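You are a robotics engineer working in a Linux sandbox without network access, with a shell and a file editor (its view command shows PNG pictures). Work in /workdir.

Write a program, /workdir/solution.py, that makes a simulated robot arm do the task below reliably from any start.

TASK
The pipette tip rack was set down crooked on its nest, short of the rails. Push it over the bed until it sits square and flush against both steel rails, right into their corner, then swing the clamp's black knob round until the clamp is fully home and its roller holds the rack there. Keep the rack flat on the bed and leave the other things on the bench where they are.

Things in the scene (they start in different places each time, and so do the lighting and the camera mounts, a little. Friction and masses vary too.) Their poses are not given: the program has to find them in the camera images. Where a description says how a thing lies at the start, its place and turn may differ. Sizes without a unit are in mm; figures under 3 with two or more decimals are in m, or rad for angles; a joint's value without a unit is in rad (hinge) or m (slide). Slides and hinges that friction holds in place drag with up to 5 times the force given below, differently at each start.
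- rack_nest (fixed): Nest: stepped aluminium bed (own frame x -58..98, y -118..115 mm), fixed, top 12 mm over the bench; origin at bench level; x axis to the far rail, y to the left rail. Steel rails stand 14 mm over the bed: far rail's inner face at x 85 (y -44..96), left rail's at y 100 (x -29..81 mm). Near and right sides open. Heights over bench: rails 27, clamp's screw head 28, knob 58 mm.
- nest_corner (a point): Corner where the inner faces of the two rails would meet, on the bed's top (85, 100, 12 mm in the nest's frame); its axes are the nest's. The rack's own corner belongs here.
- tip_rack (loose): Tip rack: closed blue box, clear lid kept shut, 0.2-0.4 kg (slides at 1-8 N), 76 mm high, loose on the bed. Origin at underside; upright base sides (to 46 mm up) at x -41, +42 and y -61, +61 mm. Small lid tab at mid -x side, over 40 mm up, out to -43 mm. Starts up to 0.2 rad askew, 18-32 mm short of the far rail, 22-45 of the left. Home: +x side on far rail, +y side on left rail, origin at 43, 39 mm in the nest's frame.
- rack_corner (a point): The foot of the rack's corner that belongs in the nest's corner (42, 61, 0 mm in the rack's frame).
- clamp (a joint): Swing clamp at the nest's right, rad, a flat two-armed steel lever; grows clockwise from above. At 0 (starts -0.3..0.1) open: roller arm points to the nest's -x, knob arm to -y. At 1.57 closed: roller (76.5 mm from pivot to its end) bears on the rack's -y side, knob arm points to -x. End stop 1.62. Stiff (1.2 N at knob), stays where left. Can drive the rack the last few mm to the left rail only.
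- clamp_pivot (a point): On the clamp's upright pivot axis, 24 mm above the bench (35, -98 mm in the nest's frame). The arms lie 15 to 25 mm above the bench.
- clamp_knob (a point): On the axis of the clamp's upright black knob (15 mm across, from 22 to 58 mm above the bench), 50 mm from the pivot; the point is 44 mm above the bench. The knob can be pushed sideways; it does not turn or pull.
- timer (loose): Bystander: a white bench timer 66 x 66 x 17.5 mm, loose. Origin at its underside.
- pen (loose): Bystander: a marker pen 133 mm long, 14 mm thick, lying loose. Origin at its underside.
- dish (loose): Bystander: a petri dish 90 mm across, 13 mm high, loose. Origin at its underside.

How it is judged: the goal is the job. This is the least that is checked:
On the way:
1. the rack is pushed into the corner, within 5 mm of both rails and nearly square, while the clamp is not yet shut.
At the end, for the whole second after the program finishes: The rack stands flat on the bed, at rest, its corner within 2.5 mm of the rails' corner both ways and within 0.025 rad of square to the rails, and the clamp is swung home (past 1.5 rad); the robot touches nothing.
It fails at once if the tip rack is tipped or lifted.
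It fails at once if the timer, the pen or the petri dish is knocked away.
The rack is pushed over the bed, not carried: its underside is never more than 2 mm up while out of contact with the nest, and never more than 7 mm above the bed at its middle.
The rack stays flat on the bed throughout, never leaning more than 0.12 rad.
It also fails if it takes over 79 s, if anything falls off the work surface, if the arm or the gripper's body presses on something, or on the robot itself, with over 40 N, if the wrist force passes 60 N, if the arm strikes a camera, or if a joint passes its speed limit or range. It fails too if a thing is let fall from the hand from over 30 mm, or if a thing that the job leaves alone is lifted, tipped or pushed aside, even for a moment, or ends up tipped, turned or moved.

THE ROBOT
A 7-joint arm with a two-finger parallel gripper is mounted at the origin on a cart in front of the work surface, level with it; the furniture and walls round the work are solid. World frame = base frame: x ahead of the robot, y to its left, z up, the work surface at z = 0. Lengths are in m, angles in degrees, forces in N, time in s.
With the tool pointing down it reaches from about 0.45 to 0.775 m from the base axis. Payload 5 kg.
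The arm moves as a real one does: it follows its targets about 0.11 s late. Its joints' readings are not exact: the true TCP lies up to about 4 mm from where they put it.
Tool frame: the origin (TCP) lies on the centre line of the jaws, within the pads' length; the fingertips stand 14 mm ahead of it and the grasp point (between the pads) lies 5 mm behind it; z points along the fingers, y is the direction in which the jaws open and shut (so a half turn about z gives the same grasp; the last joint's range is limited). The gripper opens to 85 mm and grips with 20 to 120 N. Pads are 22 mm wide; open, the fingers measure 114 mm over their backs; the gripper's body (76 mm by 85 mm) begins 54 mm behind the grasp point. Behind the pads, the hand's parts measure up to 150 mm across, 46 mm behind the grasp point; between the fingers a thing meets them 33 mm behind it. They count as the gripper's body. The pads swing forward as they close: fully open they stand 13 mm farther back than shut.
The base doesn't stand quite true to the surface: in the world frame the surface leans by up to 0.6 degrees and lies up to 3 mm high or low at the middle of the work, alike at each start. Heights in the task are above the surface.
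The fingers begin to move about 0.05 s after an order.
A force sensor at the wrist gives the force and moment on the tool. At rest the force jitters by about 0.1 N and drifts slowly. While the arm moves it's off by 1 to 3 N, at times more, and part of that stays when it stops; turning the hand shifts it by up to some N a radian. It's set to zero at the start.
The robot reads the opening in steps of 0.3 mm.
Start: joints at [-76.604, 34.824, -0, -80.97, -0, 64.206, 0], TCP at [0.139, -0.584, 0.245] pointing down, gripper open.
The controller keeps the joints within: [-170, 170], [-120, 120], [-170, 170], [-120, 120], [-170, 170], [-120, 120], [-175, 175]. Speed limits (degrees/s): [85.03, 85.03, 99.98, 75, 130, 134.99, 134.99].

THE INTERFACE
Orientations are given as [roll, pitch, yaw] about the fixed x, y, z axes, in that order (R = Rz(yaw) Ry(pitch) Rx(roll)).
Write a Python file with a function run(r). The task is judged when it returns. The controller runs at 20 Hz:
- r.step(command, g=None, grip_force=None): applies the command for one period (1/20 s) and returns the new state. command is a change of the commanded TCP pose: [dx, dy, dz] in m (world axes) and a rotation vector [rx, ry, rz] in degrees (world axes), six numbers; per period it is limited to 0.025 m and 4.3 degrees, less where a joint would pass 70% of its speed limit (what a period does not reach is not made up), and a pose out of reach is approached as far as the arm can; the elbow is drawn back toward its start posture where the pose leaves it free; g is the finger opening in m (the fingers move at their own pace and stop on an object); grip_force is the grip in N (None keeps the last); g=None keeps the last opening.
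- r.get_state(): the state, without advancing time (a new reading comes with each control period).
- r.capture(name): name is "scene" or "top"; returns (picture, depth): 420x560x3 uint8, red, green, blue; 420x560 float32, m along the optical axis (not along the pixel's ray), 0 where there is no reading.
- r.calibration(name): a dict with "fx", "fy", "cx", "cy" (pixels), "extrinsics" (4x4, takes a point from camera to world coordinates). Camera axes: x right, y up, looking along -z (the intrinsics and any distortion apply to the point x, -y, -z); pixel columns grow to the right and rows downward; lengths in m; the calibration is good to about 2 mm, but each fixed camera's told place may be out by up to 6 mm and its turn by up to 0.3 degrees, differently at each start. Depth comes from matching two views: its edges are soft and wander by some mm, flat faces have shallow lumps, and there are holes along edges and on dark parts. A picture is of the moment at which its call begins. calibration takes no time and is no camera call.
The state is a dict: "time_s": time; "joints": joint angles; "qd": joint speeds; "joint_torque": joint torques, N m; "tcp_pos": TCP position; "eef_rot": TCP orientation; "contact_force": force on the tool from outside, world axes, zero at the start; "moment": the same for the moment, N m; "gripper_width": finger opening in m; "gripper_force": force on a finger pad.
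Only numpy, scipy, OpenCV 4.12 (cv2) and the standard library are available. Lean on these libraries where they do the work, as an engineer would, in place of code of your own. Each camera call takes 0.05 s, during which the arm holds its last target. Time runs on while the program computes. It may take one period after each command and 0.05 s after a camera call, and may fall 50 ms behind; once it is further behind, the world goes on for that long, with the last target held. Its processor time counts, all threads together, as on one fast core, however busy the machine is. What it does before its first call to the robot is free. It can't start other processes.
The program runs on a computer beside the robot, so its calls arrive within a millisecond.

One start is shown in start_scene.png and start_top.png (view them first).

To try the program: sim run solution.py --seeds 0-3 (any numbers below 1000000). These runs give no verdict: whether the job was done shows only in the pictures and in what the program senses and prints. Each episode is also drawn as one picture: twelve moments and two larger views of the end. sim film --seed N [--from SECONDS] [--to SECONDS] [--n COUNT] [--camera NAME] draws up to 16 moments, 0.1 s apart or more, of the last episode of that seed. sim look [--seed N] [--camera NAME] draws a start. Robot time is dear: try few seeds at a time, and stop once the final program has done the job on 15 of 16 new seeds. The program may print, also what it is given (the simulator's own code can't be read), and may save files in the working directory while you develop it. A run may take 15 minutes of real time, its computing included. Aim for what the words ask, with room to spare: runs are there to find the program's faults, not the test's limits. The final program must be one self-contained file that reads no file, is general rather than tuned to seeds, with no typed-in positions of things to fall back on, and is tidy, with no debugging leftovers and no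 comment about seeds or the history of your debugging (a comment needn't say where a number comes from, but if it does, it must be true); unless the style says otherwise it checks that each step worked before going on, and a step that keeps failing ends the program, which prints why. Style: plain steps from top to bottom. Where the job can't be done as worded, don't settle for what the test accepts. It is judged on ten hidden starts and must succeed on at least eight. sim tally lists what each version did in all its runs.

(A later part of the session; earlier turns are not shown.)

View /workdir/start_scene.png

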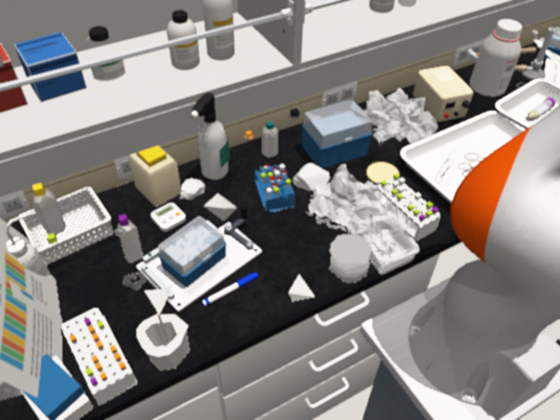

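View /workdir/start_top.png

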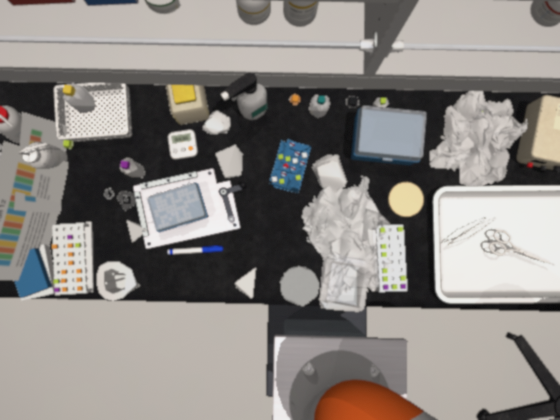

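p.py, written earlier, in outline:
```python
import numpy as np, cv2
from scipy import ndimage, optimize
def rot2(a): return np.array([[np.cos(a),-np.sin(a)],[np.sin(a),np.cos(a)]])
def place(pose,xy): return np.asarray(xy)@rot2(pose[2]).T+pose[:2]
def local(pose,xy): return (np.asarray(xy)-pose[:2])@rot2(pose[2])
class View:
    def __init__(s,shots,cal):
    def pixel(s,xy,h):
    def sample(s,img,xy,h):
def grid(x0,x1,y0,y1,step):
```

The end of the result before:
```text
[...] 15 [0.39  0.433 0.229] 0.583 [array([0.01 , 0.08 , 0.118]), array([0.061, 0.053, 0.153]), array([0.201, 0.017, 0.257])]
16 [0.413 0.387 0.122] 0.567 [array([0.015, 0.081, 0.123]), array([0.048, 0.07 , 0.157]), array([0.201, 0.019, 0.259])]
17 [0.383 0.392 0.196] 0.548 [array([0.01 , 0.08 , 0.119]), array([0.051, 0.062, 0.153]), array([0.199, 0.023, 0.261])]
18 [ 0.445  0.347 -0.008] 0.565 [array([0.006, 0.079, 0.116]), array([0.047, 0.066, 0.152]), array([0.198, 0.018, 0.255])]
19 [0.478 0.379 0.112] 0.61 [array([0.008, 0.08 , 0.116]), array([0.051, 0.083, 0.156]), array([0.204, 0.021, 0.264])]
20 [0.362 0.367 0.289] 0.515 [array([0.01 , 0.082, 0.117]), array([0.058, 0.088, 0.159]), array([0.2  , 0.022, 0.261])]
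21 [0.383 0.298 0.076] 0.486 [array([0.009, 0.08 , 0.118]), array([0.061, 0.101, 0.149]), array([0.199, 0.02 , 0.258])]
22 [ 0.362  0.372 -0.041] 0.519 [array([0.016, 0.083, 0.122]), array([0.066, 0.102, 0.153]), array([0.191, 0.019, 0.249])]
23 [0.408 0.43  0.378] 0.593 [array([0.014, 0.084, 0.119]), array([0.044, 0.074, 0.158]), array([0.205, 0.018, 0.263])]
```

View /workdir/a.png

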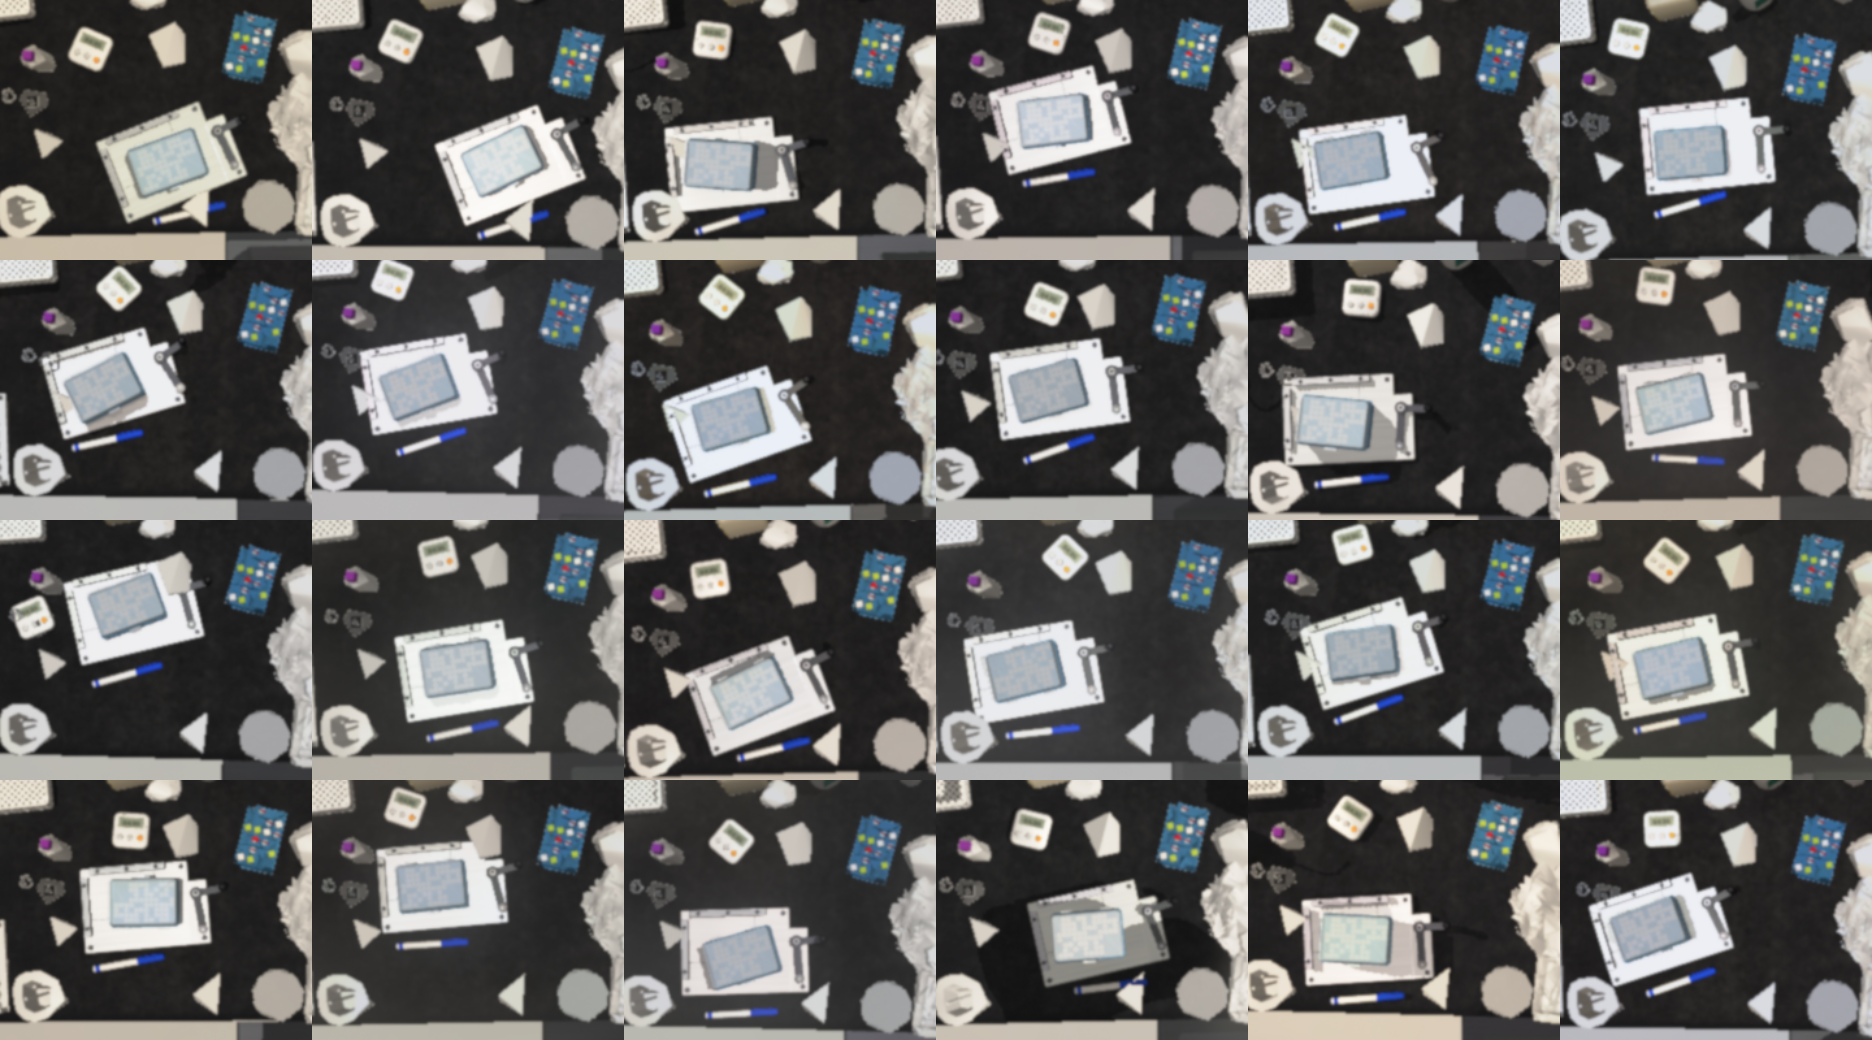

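```bash
cd /workdir; cat > v5.py <<'E'
from p import *
import pickle
A=[]
for k in [0,1,2,3,4,6,10,12,14,19,21,22]:
    d=pickle.load(open(f'data/g{k}.pkl','rb'))
    V=View(d['top'],d['top_cal'])
    pose=rough_racks(V)[0][1]
    xy=place(pose,grid(-.06,.06,-.08,.08,.0005)[::-1,::-1])
    b=(V.rgb[...,2]-V.rgb[...,0])/(V.rgb[...,2]+V.rgb[...,0]+20)
    im=np.clip(V.sample(V.rgb,xy,.058)[...,::-1],0,255).astype('u1')
    bb=cv2.applyColorMap(np.clip((V.sample(b,xy,.058)+.1)*600,0,255).astype('u1'),cv2.COLORMAP_TURBO)
    A.append(np.hstack([im,bb]))
cv2.imwrite('a.png',np.vstack([np.hstack(A[i:i+3]) for i in range(0,12,3)]))
E
python3 v5.py
```

View /workdir/a.png

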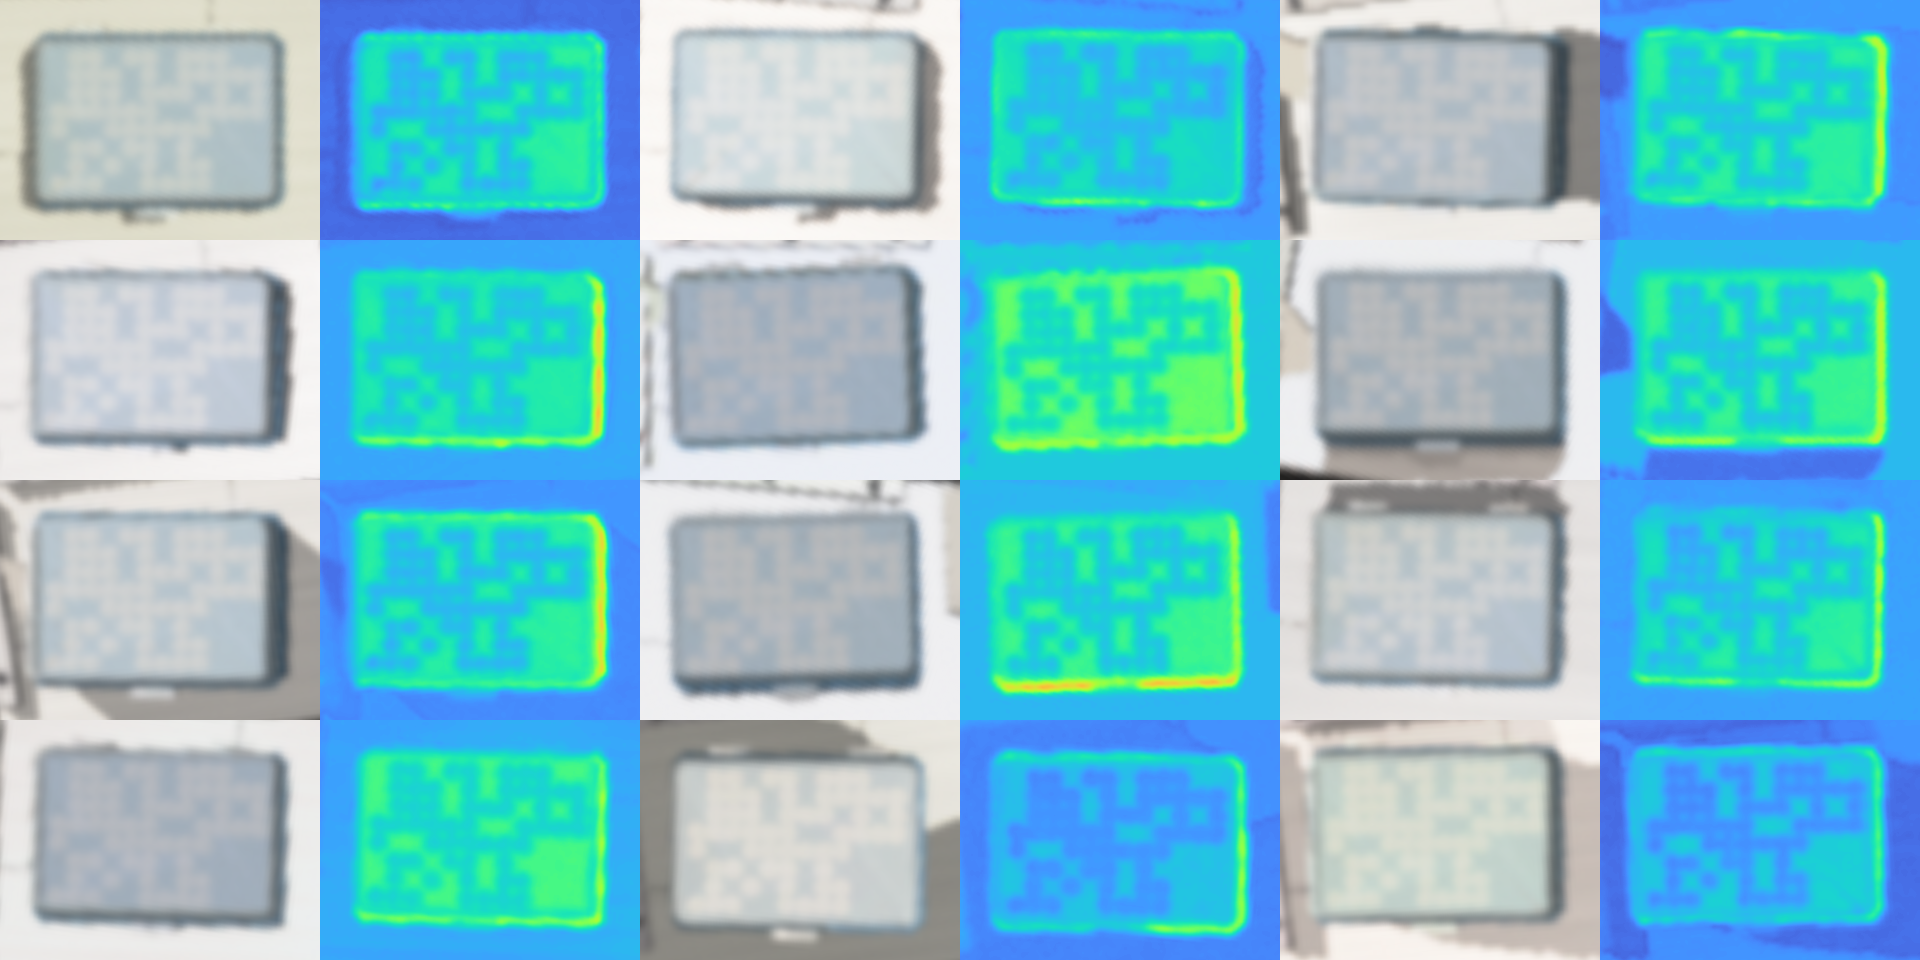

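```bash
cd /workdir; cat > head.py <<'E'
"""Push the tip rack into the corner of its nest, then swing the clamp home.

Units are m, rad, N and s. A planar pose is (x, y, turn).
"""
import cv2
import numpy as np
from scipy.optimize import least_squares
from scipy.spatial.transform import Rotation

# Nest, in its own frame. Heights are over the bench.
BED_TOP = 0.012
BED_OUTLINE = np.array([(98, 115), (-58, 115), (-58, -118), (60, -118),
                        (60, -85), (98, -85)]) / 1000
RACK_HOME = np.array([0.043, 0.039])
PIVOT = np.array([0.035, -0.098])
ARM_TOP, KNOB_TOP, KNOB_RADIUS, KNOB_ARM = 0.025, 0.058, 0.0075, 0.050
CLAMP_HOME, CLAMP_STOP = 1.57, 1.62

# Rack, in its own frame. Heights are over the bench.
RACK_OUTLINE = np.array([(42, 61), (-41, 61), (-41, -61), (42, -61)]) / 1000
RACK_BASE_TOP, RACK_TOP = BED_TOP + 0.046, BED_TOP + 0.076


class Failure(Exception):
    """A step did not work; the text says why."""


# ---------------------------------------------------------------- geometry

def heading(angle):
    return np.stack([np.cos(angle), np.sin(angle)], -1)


def turn(angle):
    return np.array([heading(angle), heading(angle + np.pi / 2)]).T


def to_world(pose, xy):
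    return np.asarray(xy) @ turn(pose[2]).T + pose[:2]


def to_local(pose, xy):
    return (np.asarray(xy) - pose[:2]) @ turn(pose[2])


def knob_place(angle):
    """The knob's axis in the nest's frame at a clamp angle."""
    return PIVOT + KNOB_ARM * heading(-np.pi / 2 - angle)


def rim(outline):
    """Points along an anticlockwise outline, and their outward normals."""
    points, normals = [], []
    for a, b in zip(outline, np.roll(outline, -1, 0)):
        length = np.linalg.norm(b - a)
        along = (b - a) / length
        for s in np.arange(0.008, length - 0.007, 0.003):
            points.append(a + s * along)
            normals.append((along[1], -along[0]))
    return np.array(points), np.array(normals)


# -------------------------------------------------------------- perception

class View:
    """A few averaged frames of one camera, with heights over the bench."""

    def __init__(self, r, name):
        shots = [r.capture(name) for _ in range(4)]
        self.cal = cal = r.calibration(name)
        self.axes, self.eye = cal["extrinsics"][:3, :3], cal["extrinsics"][:3, 3]
        self.rgb = np.mean([p for p, _ in shots], 0, dtype=np.float32)
        depths = np.array([d for _, d in shots])
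        depth = depths.sum(0) / np.maximum((depths > 0).sum(0), 1)
        v, u = np.indices(depth.shape)
        rays = np.dstack([(u - cal["cx"]) / cal["fx"], (cal["cy"] - v) / cal["fy"],
                          -np.ones(depth.shape)])
        self.points = (rays * depth[..., None]) @ self.axes.T + self.eye

        bench = self.points[(self.rgb.max(2) < 90) & (abs(self.points[..., 2]) < 0.025)][::5]
        if len(bench) < 500:
            raise Failure(f"the {name} camera does not see the bench")
        basis = np.c_[bench[:, :2], np.ones(len(bench))]
        self.plane = np.array([0, 0, np.median(bench[:, 2])])
        for band in (0.008, 0.005, 0.004):
            near = abs(basis @ self.plane - bench[:, 2]) < band
            self.plane = np.linalg.lstsq(basis[near], bench[near, 2], rcond=None)[0]
        height = self.points[..., 2] - self.bench_z(self.points[..., :2])
        self.height = np.where(depth > 0, height, 0).astype(np.float32)
        self.grey = self.rgb.mean(2)

    def bench_z(self, xy):
        return xy @ self.plane[:2] + self.plane[2]

    def sample(self, image, xy, height):
        """Values of an image at a 2-D array of world places at the given height."""
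        q = (np.dstack([xy, self.bench_z(xy) + height]) - self.eye) @ self.axes
        u = self.cal["cx"] - self.cal["fx"] * q[..., 0] / q[..., 2]
        v = self.cal["cy"] + self.cal["fy"] * q[..., 1] / q[..., 2]
        return cv2.remap(image, u.astype(np.float32), v.astype(np.float32), cv2.INTER_CUBIC)


def fit_outline(view, image, pose, outline, low, high, reaches):
    """Snap the outline of a prism to the edges where the image falls off outward.

    Sides that face the camera are taken at height low, the others at height high.
    Returns the pose and the share of the outline that lies on an edge.
    """
    points, normals = rim(outline)
    for reach in reaches:
        p, n = to_world(pose, points), normals @ turn(pose[2]).T
        facing = ((view.eye[:2] - p) * n).sum(1) > 0
        offsets = np.arange(-reach, reach, 0.00025)
        profile = view.sample(image, p[:, None] + offsets[:, None] * n[:, None],
                              np.where(facing, low, high)[:, None])
        fall = -np.gradient(cv2.GaussianBlur(profile, (0, 0), 4, sigmaY=0.1), axis=1)
        edge = p + offsets[fall.argmax(1), None] * n
        strong = fall.max(1) > 0.3 * np.median(fall.max(1))

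        def miss_mm(x):  # x[3] lets blur swell the outline evenly
            return 1000 * (((to_local(x, edge) - points) * normals).sum(1) - x[3])

        x = least_squares(lambda x: miss_mm(x)[strong], np.r_[pose, 0], loss="cauchy",
                          f_scale=0.8, x_scale=[1, 1, 10, 1]).x
        pose = x[:3]
    return pose, np.mean(strong & (abs(miss_mm(x)) < 1.5))


def find_rack(view):
    """World pose of the rack: the lid by its height and size, then its blue outline."""
    lids = (abs(view.height - RACK_TOP) < 0.012).astype(np.uint8)
    lids = cv2.morphologyEx(lids, cv2.MORPH_OPEN, np.ones((5, 5), np.uint8))
    count, labels, stats, _ = cv2.connectedComponentsWithStats(lids)
    best, least = None, 0.025
    for i in np.flatnonzero(stats[1:, cv2.CC_STAT_AREA] > 300) + 1:
        centre, (w, l), degrees = cv2.minAreaRect(view.points[labels == i][:, :2].astype(np.float32))
        if w > l:
            w, l, degrees = l, w, degrees + 90
        misfit = abs(w - 0.081) + abs(l - 0.119)
        if misfit < least:
            best, least = np.r_[centre, np.radians((degrees + 90) % 180 - 90)], misfit
    if best is None:
        raise Failure("no tip rack in the top picture")
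    around = to_world(best, 1.25 * rim(RACK_OUTLINE)[0])[None]
    white = np.median(view.sample(view.rgb, around, BED_TOP)[0], 0)
    blue = view.rgb[..., 2] / white[2] - view.rgb[..., 0] / white[0]
    pose, share = fit_outline(view, blue, best, RACK_OUTLINE, BED_TOP, RACK_BASE_TOP,
                              (0.007, 0.004))
    if share < 0.5:
        raise Failure("the rack's outline is unclear")
    return pose


def fit_nest(view, guess, reaches):
    return fit_outline(view, np.sqrt(view.grey), guess, BED_OUTLINE, BED_TOP, BED_TOP, reaches)


def find_nest(view, rack):
    """World pose of the nest: match the bright bed's outline round the rack."""
    cell = 0.002
    span = np.arange(-0.19, 0.19, cell)
    grid = np.dstack(np.meshgrid(span, span))
    points, normals = rim(BED_OUTLINE)
    corner = BED_OUTLINE.min(0) - 0.006
    template = np.zeros(np.ceil((np.ptp(BED_OUTLINE, axis=0) + 0.012) / cell).astype(int)[::-1],
                        np.float32)
    for side in (-1, 1):
        col, row = np.round((points + side * 0.004 * normals - corner) / cell).astype(int).T
        template[row, col] = -side
    bright = np.log(view.grey + 20)
    best, most = None, -np.inf
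    for angle in rack[2] + np.arange(-0.28, 0.29, 0.02):
        frame = np.r_[rack[:2], angle]
        score = cv2.matchTemplate(view.sample(bright, to_world(frame, grid), BED_TOP),
                                  template, cv2.TM_CCORR)
        _, top, _, (col, row) = cv2.minMaxLoc(score)
        if top > most:
            best, most = np.r_[to_world(frame, grid[row, col] - corner), angle], top
    pose, share = fit_nest(view, best, (0.006, 0.004))
    if share < 0.5:
        raise Failure("no nest round the rack")
    return pose


def find_clamp(view, nest):
    """Clamp angle: the knob by its height, then the dark roller arm on the bright bed."""
    angles = np.arange(-0.45, 1.75, 0.005)
    knob = view.sample(view.height, to_world(nest, knob_place(angles))[None], KNOB_TOP)[0]
    along = heading(np.pi - angles)[:, None] * np.arange(0.016, 0.060, 0.002)[:, None]
    across = 0.008 * heading(np.pi / 2 - angles)[:, None]
    left, arm, right = (view.sample(view.grey, to_world(nest, PIVOT + along + k * across), ARM_TOP)
                        for k in (-1, 0, 1))
    contrast = (np.minimum(left, right) - arm).mean(1)
    contrast[knob < ARM_TOP] = 0
    if contrast.max() < 5:
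        raise Failure("the clamp's lever is not to be seen")
    return np.average(angles, weights=np.maximum(contrast - 0.6 * contrast.max(), 0))

E
cat > t.py <<'E'
import pickle,time,sys,glob
from head import *
class R:
    def __init__(s,f): s.d=pickle.load(open(f,'rb'));s.i=0
    def capture(s,n): s.i+=1;return s.d[n][s.i%4]
    def calibration(s,n): return s.d[n+'_cal']
np.set_printoptions(precision=3,suppress=True,linewidth=200)
if __name__=='__main__':
  A=[]
  for k in range(24):
    r=R(f'data/g{k}.pkl');t=time.process_time()
    V=View(r,'top');rack=find_rack(V);nest=find_nest(V,rack);c=find_clamp(V,nest)
    S=View(r,'scene');n2,sh=fit_nest(S,nest,(.02,.008,.004))
    t=time.process_time()-t
    print(k,nest,fit_nest(V,nest,(.004,))[1].round(2),'rack',(1e3*(RACK_HOME-to_local(nest,rack[:2]))).round(1),round(rack[2]-nest[2],3),'clamp %.3f'%c,'scene',(1e3*to_local(nest,n2[:2])).round(1),'%.3f %.2f dz %.1f %.1f t %.2f'%(n2[2]-nest[2],sh,1e3*V.bench_z(nest[:2]),1e3*S.bench_z(nest[:2]),t))
    i,j=np.mgrid[:220,:310];xy=np.dstack([.12-i*.001,.135-j*.001])
    im=np.clip(V.sample(V.rgb,to_world(nest,xy),.012)[...,::-1],0,255).astype('u1').copy()
    px=lambda p:np.round(np.stack([.135-p[...,1],.12-p[...,0]],-1)*1e3).astype('i4')
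    cv2.polylines(im,[px(BED_OUTLINE),px(to_local(nest,to_world(rack,RACK_OUTLINE)))],True,(0,0,255))
    cv2.polylines(im,[px(np.array([knob_place(c),PIVOT,PIVOT+.0765*heading(np.pi-c)]))],False,(0,255,0))
    A.append(im)
  cv2.imwrite('a.png',np.vstack([np.hstack(A[i:i+6]) for i in range(0,24,6)]))
  H=np.zeros((280,360))
  for W in (V,S):
    p=W.points.reshape(-1,3);i=((1.1-p[:,0])/.005).astype(int);j=((.9-p[:,1])/.005).astype(int);k=(i>=0)&(i<280)&(j>=0)&(j<360)&(p[:,2]<.9)
    np.maximum.at(H,(i[k],j[k]),p[k,2])
  im=cv2.resize(cv2.applyColorMap(np.clip(H/.5*255,0,255).astype('u1'),cv2.COLORMAP_TURBO),None,fx=3,fy=3,interpolation=0)
  for rr in(.4,.5,.6,.7):cv2.circle(im,(540,660),int(rr*600),(255,255,255))
  cv2.imwrite('b.png',im)
E
python3 t.py
```

View /workdir/a.png

View /workdir/b.png

```text
0 [0.339 0.277 0.362] 0.92 rack [27.7 33.9] -0.038 clamp -0.050 scene [ 4.9 -6.6] 0.000 0.68 dz 4.4 -2.5 t 0.22
1 [0.365 0.245 0.375] 0.96 rack [18.7 29.9] 0.076 clamp -0.153 scene [-9.2  1.8] 0.002 0.66 dz 0.8 -1.2 t 0.20
2 [0.35  0.409 0.079] 0.92 rack [24.  30.5] -0.176 clamp -0.260 scene [-8.4  6.7] 0.003 0.61 dz 7.4 -2.8 t 0.19
3 [0.427 0.373 0.24 ] 0.94 rack [30.6 36.8] -0.133 clamp -0.019 scene [2.4 5.4] 0.004 0.64 dz 2.8 -0.0 t 0.18
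4 [0.354 0.385 0.121] 0.89 rack [17.4 24.2] 0.04 clamp -0.295 scene [1.2 0.6] 0.008 0.55 dz -7.7 2.7 t 0.18
5 [0.404 0.323 0.071] 0.99 rack [35.7 12.2] -0.02 clamp 0.042 scene [ 1.4 -1.1] 0.010 0.75 dz -6.2 0.0 t 0.19
6 [0.429 0.409 0.302] 0.95 rack [35.7 26. ] 0.185 clamp -0.263 scene [-7.9  5.1] 0.005 0.63 dz 3.9 -2.1 t 0.19
7 [0.41  0.378 0.195] 0.92 rack [31.2 26.5] 0.192 clamp -0.234 scene [3.2 5.8] 0.001 0.60 dz 4.5 5.0 t 0.19
8 [0.365 0.381 0.309] 0.95 rack [19.2 36. ] -0.05 clamp -0.273 scene [ 4.7 -0.9] 0.001 0.60 dz 1.2 3.6 t 0.19
9 [0.405 0.347 0.126] 0.98 rack [27.6 22.6] 0.127 clamp 0.019 scene [-8.8  3.6] -0.004 0.73 dz 3.9 0.4 t 0.19
10 [0.369 0.417 0.06 ] 0.96 rack [30.6 27.9] -0.152 clamp 0.028 scene [-1.8  0.6] 0.001 0.61 dz -1.2 0.2 t 0.18
11 [0.389 0.355 0.085] 0.98 rack [28.1 30.8] 0.121 clamp 0.052 scene [-1.1  1.1] 0.001 0.72 dz 5.2 1.2 t 0.17
12 [0.482 0.352 0.256] 0.92 rack [17.9 34.5] 0.123 clamp -0.031 scene [-6.6 -3.4] 0.003 0.67 dz -1.3 4.8 t 0.18
13 [0.365 0.33  0.146] 0.98 rack [21.4 35.8] -0.015 clamp -0.158 scene [-6.7 -1.6] -0.001 0.72 dz 3.2 1.8 t 0.18
14 [0.352 0.353 0.336] 0.96 rack [24.4 31.3] 0.089 clamp -0.123 scene [4.9 0.7] -0.001 0.68 dz 2.2 -0.1 t 0.18
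15 [0.372 0.427 0.17 ] 0.94 rack [23.7 38.5] 0.068 clamp -0.051 scene [-2.9 -4.7] -0.003 0.58 dz 5.3 -2.4 t 0.17
16 [0.399 0.374 0.302] 0.92 rack [25.3 25.9] -0.168 clamp -0.013 scene [6.2 7.1] 0.001 0.60 dz 1.5 -3.2 t 0.18
17 [0.368 0.386 0.17 ] 0.91 rack [26.  34.9] 0.05 clamp -0.020 scene [11.1  5.8] 0.003 0.61 dz 2.1 2.1 t 0.18
18 [0.421 0.353 0.076] 0.98 rack [21.2 44.4] -0.07 clamp -0.132 scene [-6.8 -5.6] -0.002 0.70 dz -6.4 1.2 t 0.17
19 [0.464 0.367 0.069] 0.92 rack [27.8 26.7] 0.021 clamp -0.184 scene [-10.7  -4.1] 0.006 0.68 dz -6.3 -3.6 t 0.17
20 [0.353 0.371 0.053] 0.96 rack [34.2 42.6] 0.251 clamp -0.049 scene [-3.5 -3.9] 0.002 0.58 dz 10.9 5.4 t 0.16
21 [0.37  0.28  0.204] 0.98 rack [27.7 23.1] -0.138 clamp -0.141 scene [-0.3  2. ] -0.003 0.74 dz 3.4 3.4 t 0.18
22 [0.345 0.358 0.082] 0.95 rack [22.4 22.1] -0.12 clamp -0.025 scene [-3.9  2.5] 0.003 0.68 dz -3.3 -2.9 t 0.18
23 [0.394 0.416 0.327] 0.98 rack [24.2 23.4] 0.039 clamp -0.168 scene [-5.2  3.8] 0.002 0.62 dz -0.6 -6.0 t 0.19
```

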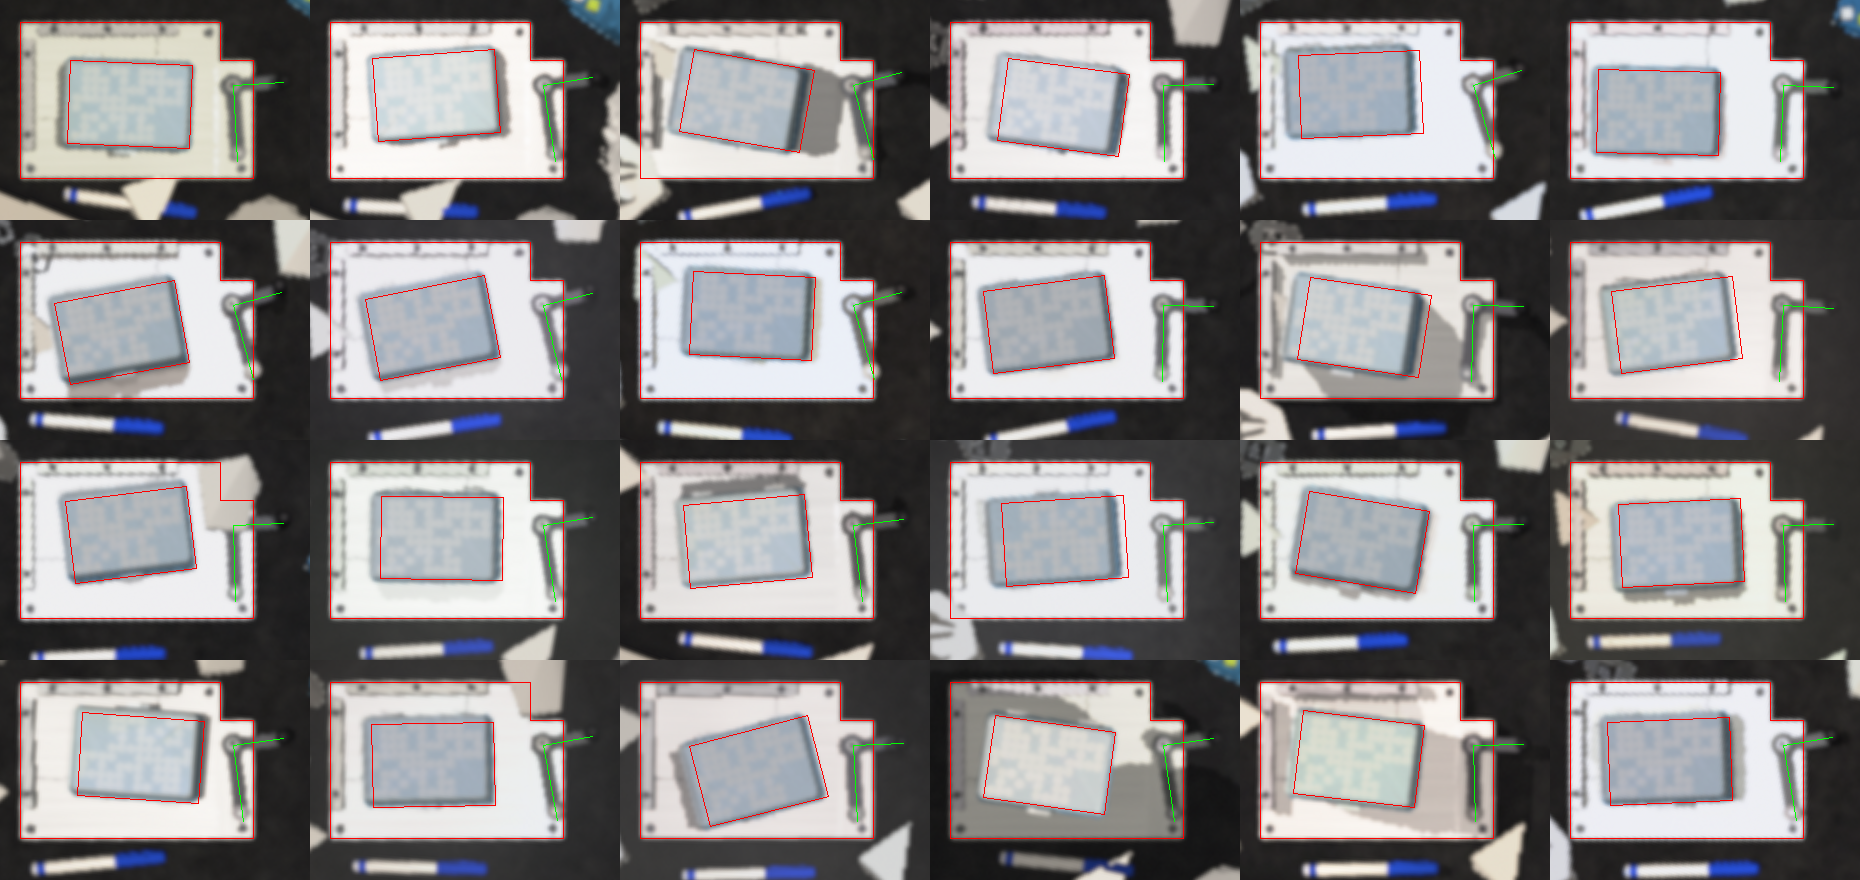

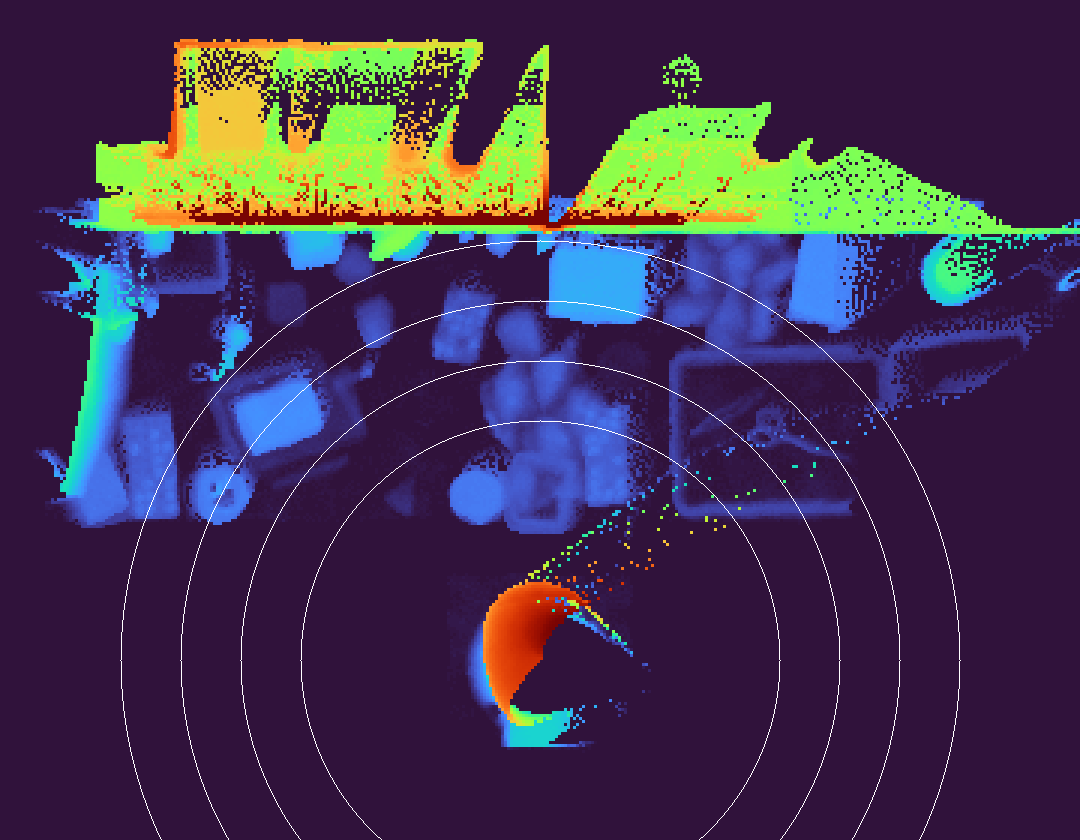

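```bash
cd /workdir; cat > t2.py <<'E'
from t import *
A=[]
for k in [0,1,2,4,5,11,15,20,21,22,12,7]:
    r=R(f'data/g{k}.pkl');V=View(r,'top');rack=find_rack(V)
    around = to_world(rack, 1.25 * rim(RACK_OUTLINE)[0])[None]
    white = np.median(V.sample(V.rgb, around, BED_TOP)[0], 0)
    blue = V.rgb[..., 2] / white[2] - V.rgb[..., 0] / white[0]
    nb=blue/(V.rgb[..., 2] / white[2] + V.rgb[..., 0] / white[0])
    P,N=rim(RACK_OUTLINE);p=to_world(rack,P);n=N@turn(rack[2]).T
    facing=((V.eye[:2]-p)*n).sum(1)>0
    off=np.arange(-.012,.012,.00025)
    row=[]
    for im,s,o in((V.grey,1,0),(blue,800,80),(nb,700,80)):
        pr=V.sample(im,p[:,None]+off[:,None]*n[:,None],np.where(facing,BED_TOP,RACK_BASE_TOP)[:,None])
        pr=np.clip(pr*s+o,0,255).astype('u1');pr[::2,48]=0;row.append(pr)
    A.append(cv2.resize(np.hstack(row),None,fx=1.6,fy=2.5,interpolation=0))
cv2.imwrite('a.png',np.vstack([np.hstack(A[i:i+4]) for i in range(0,12,4)]))
E
python3 t2.py
```

View /workdir/a.png

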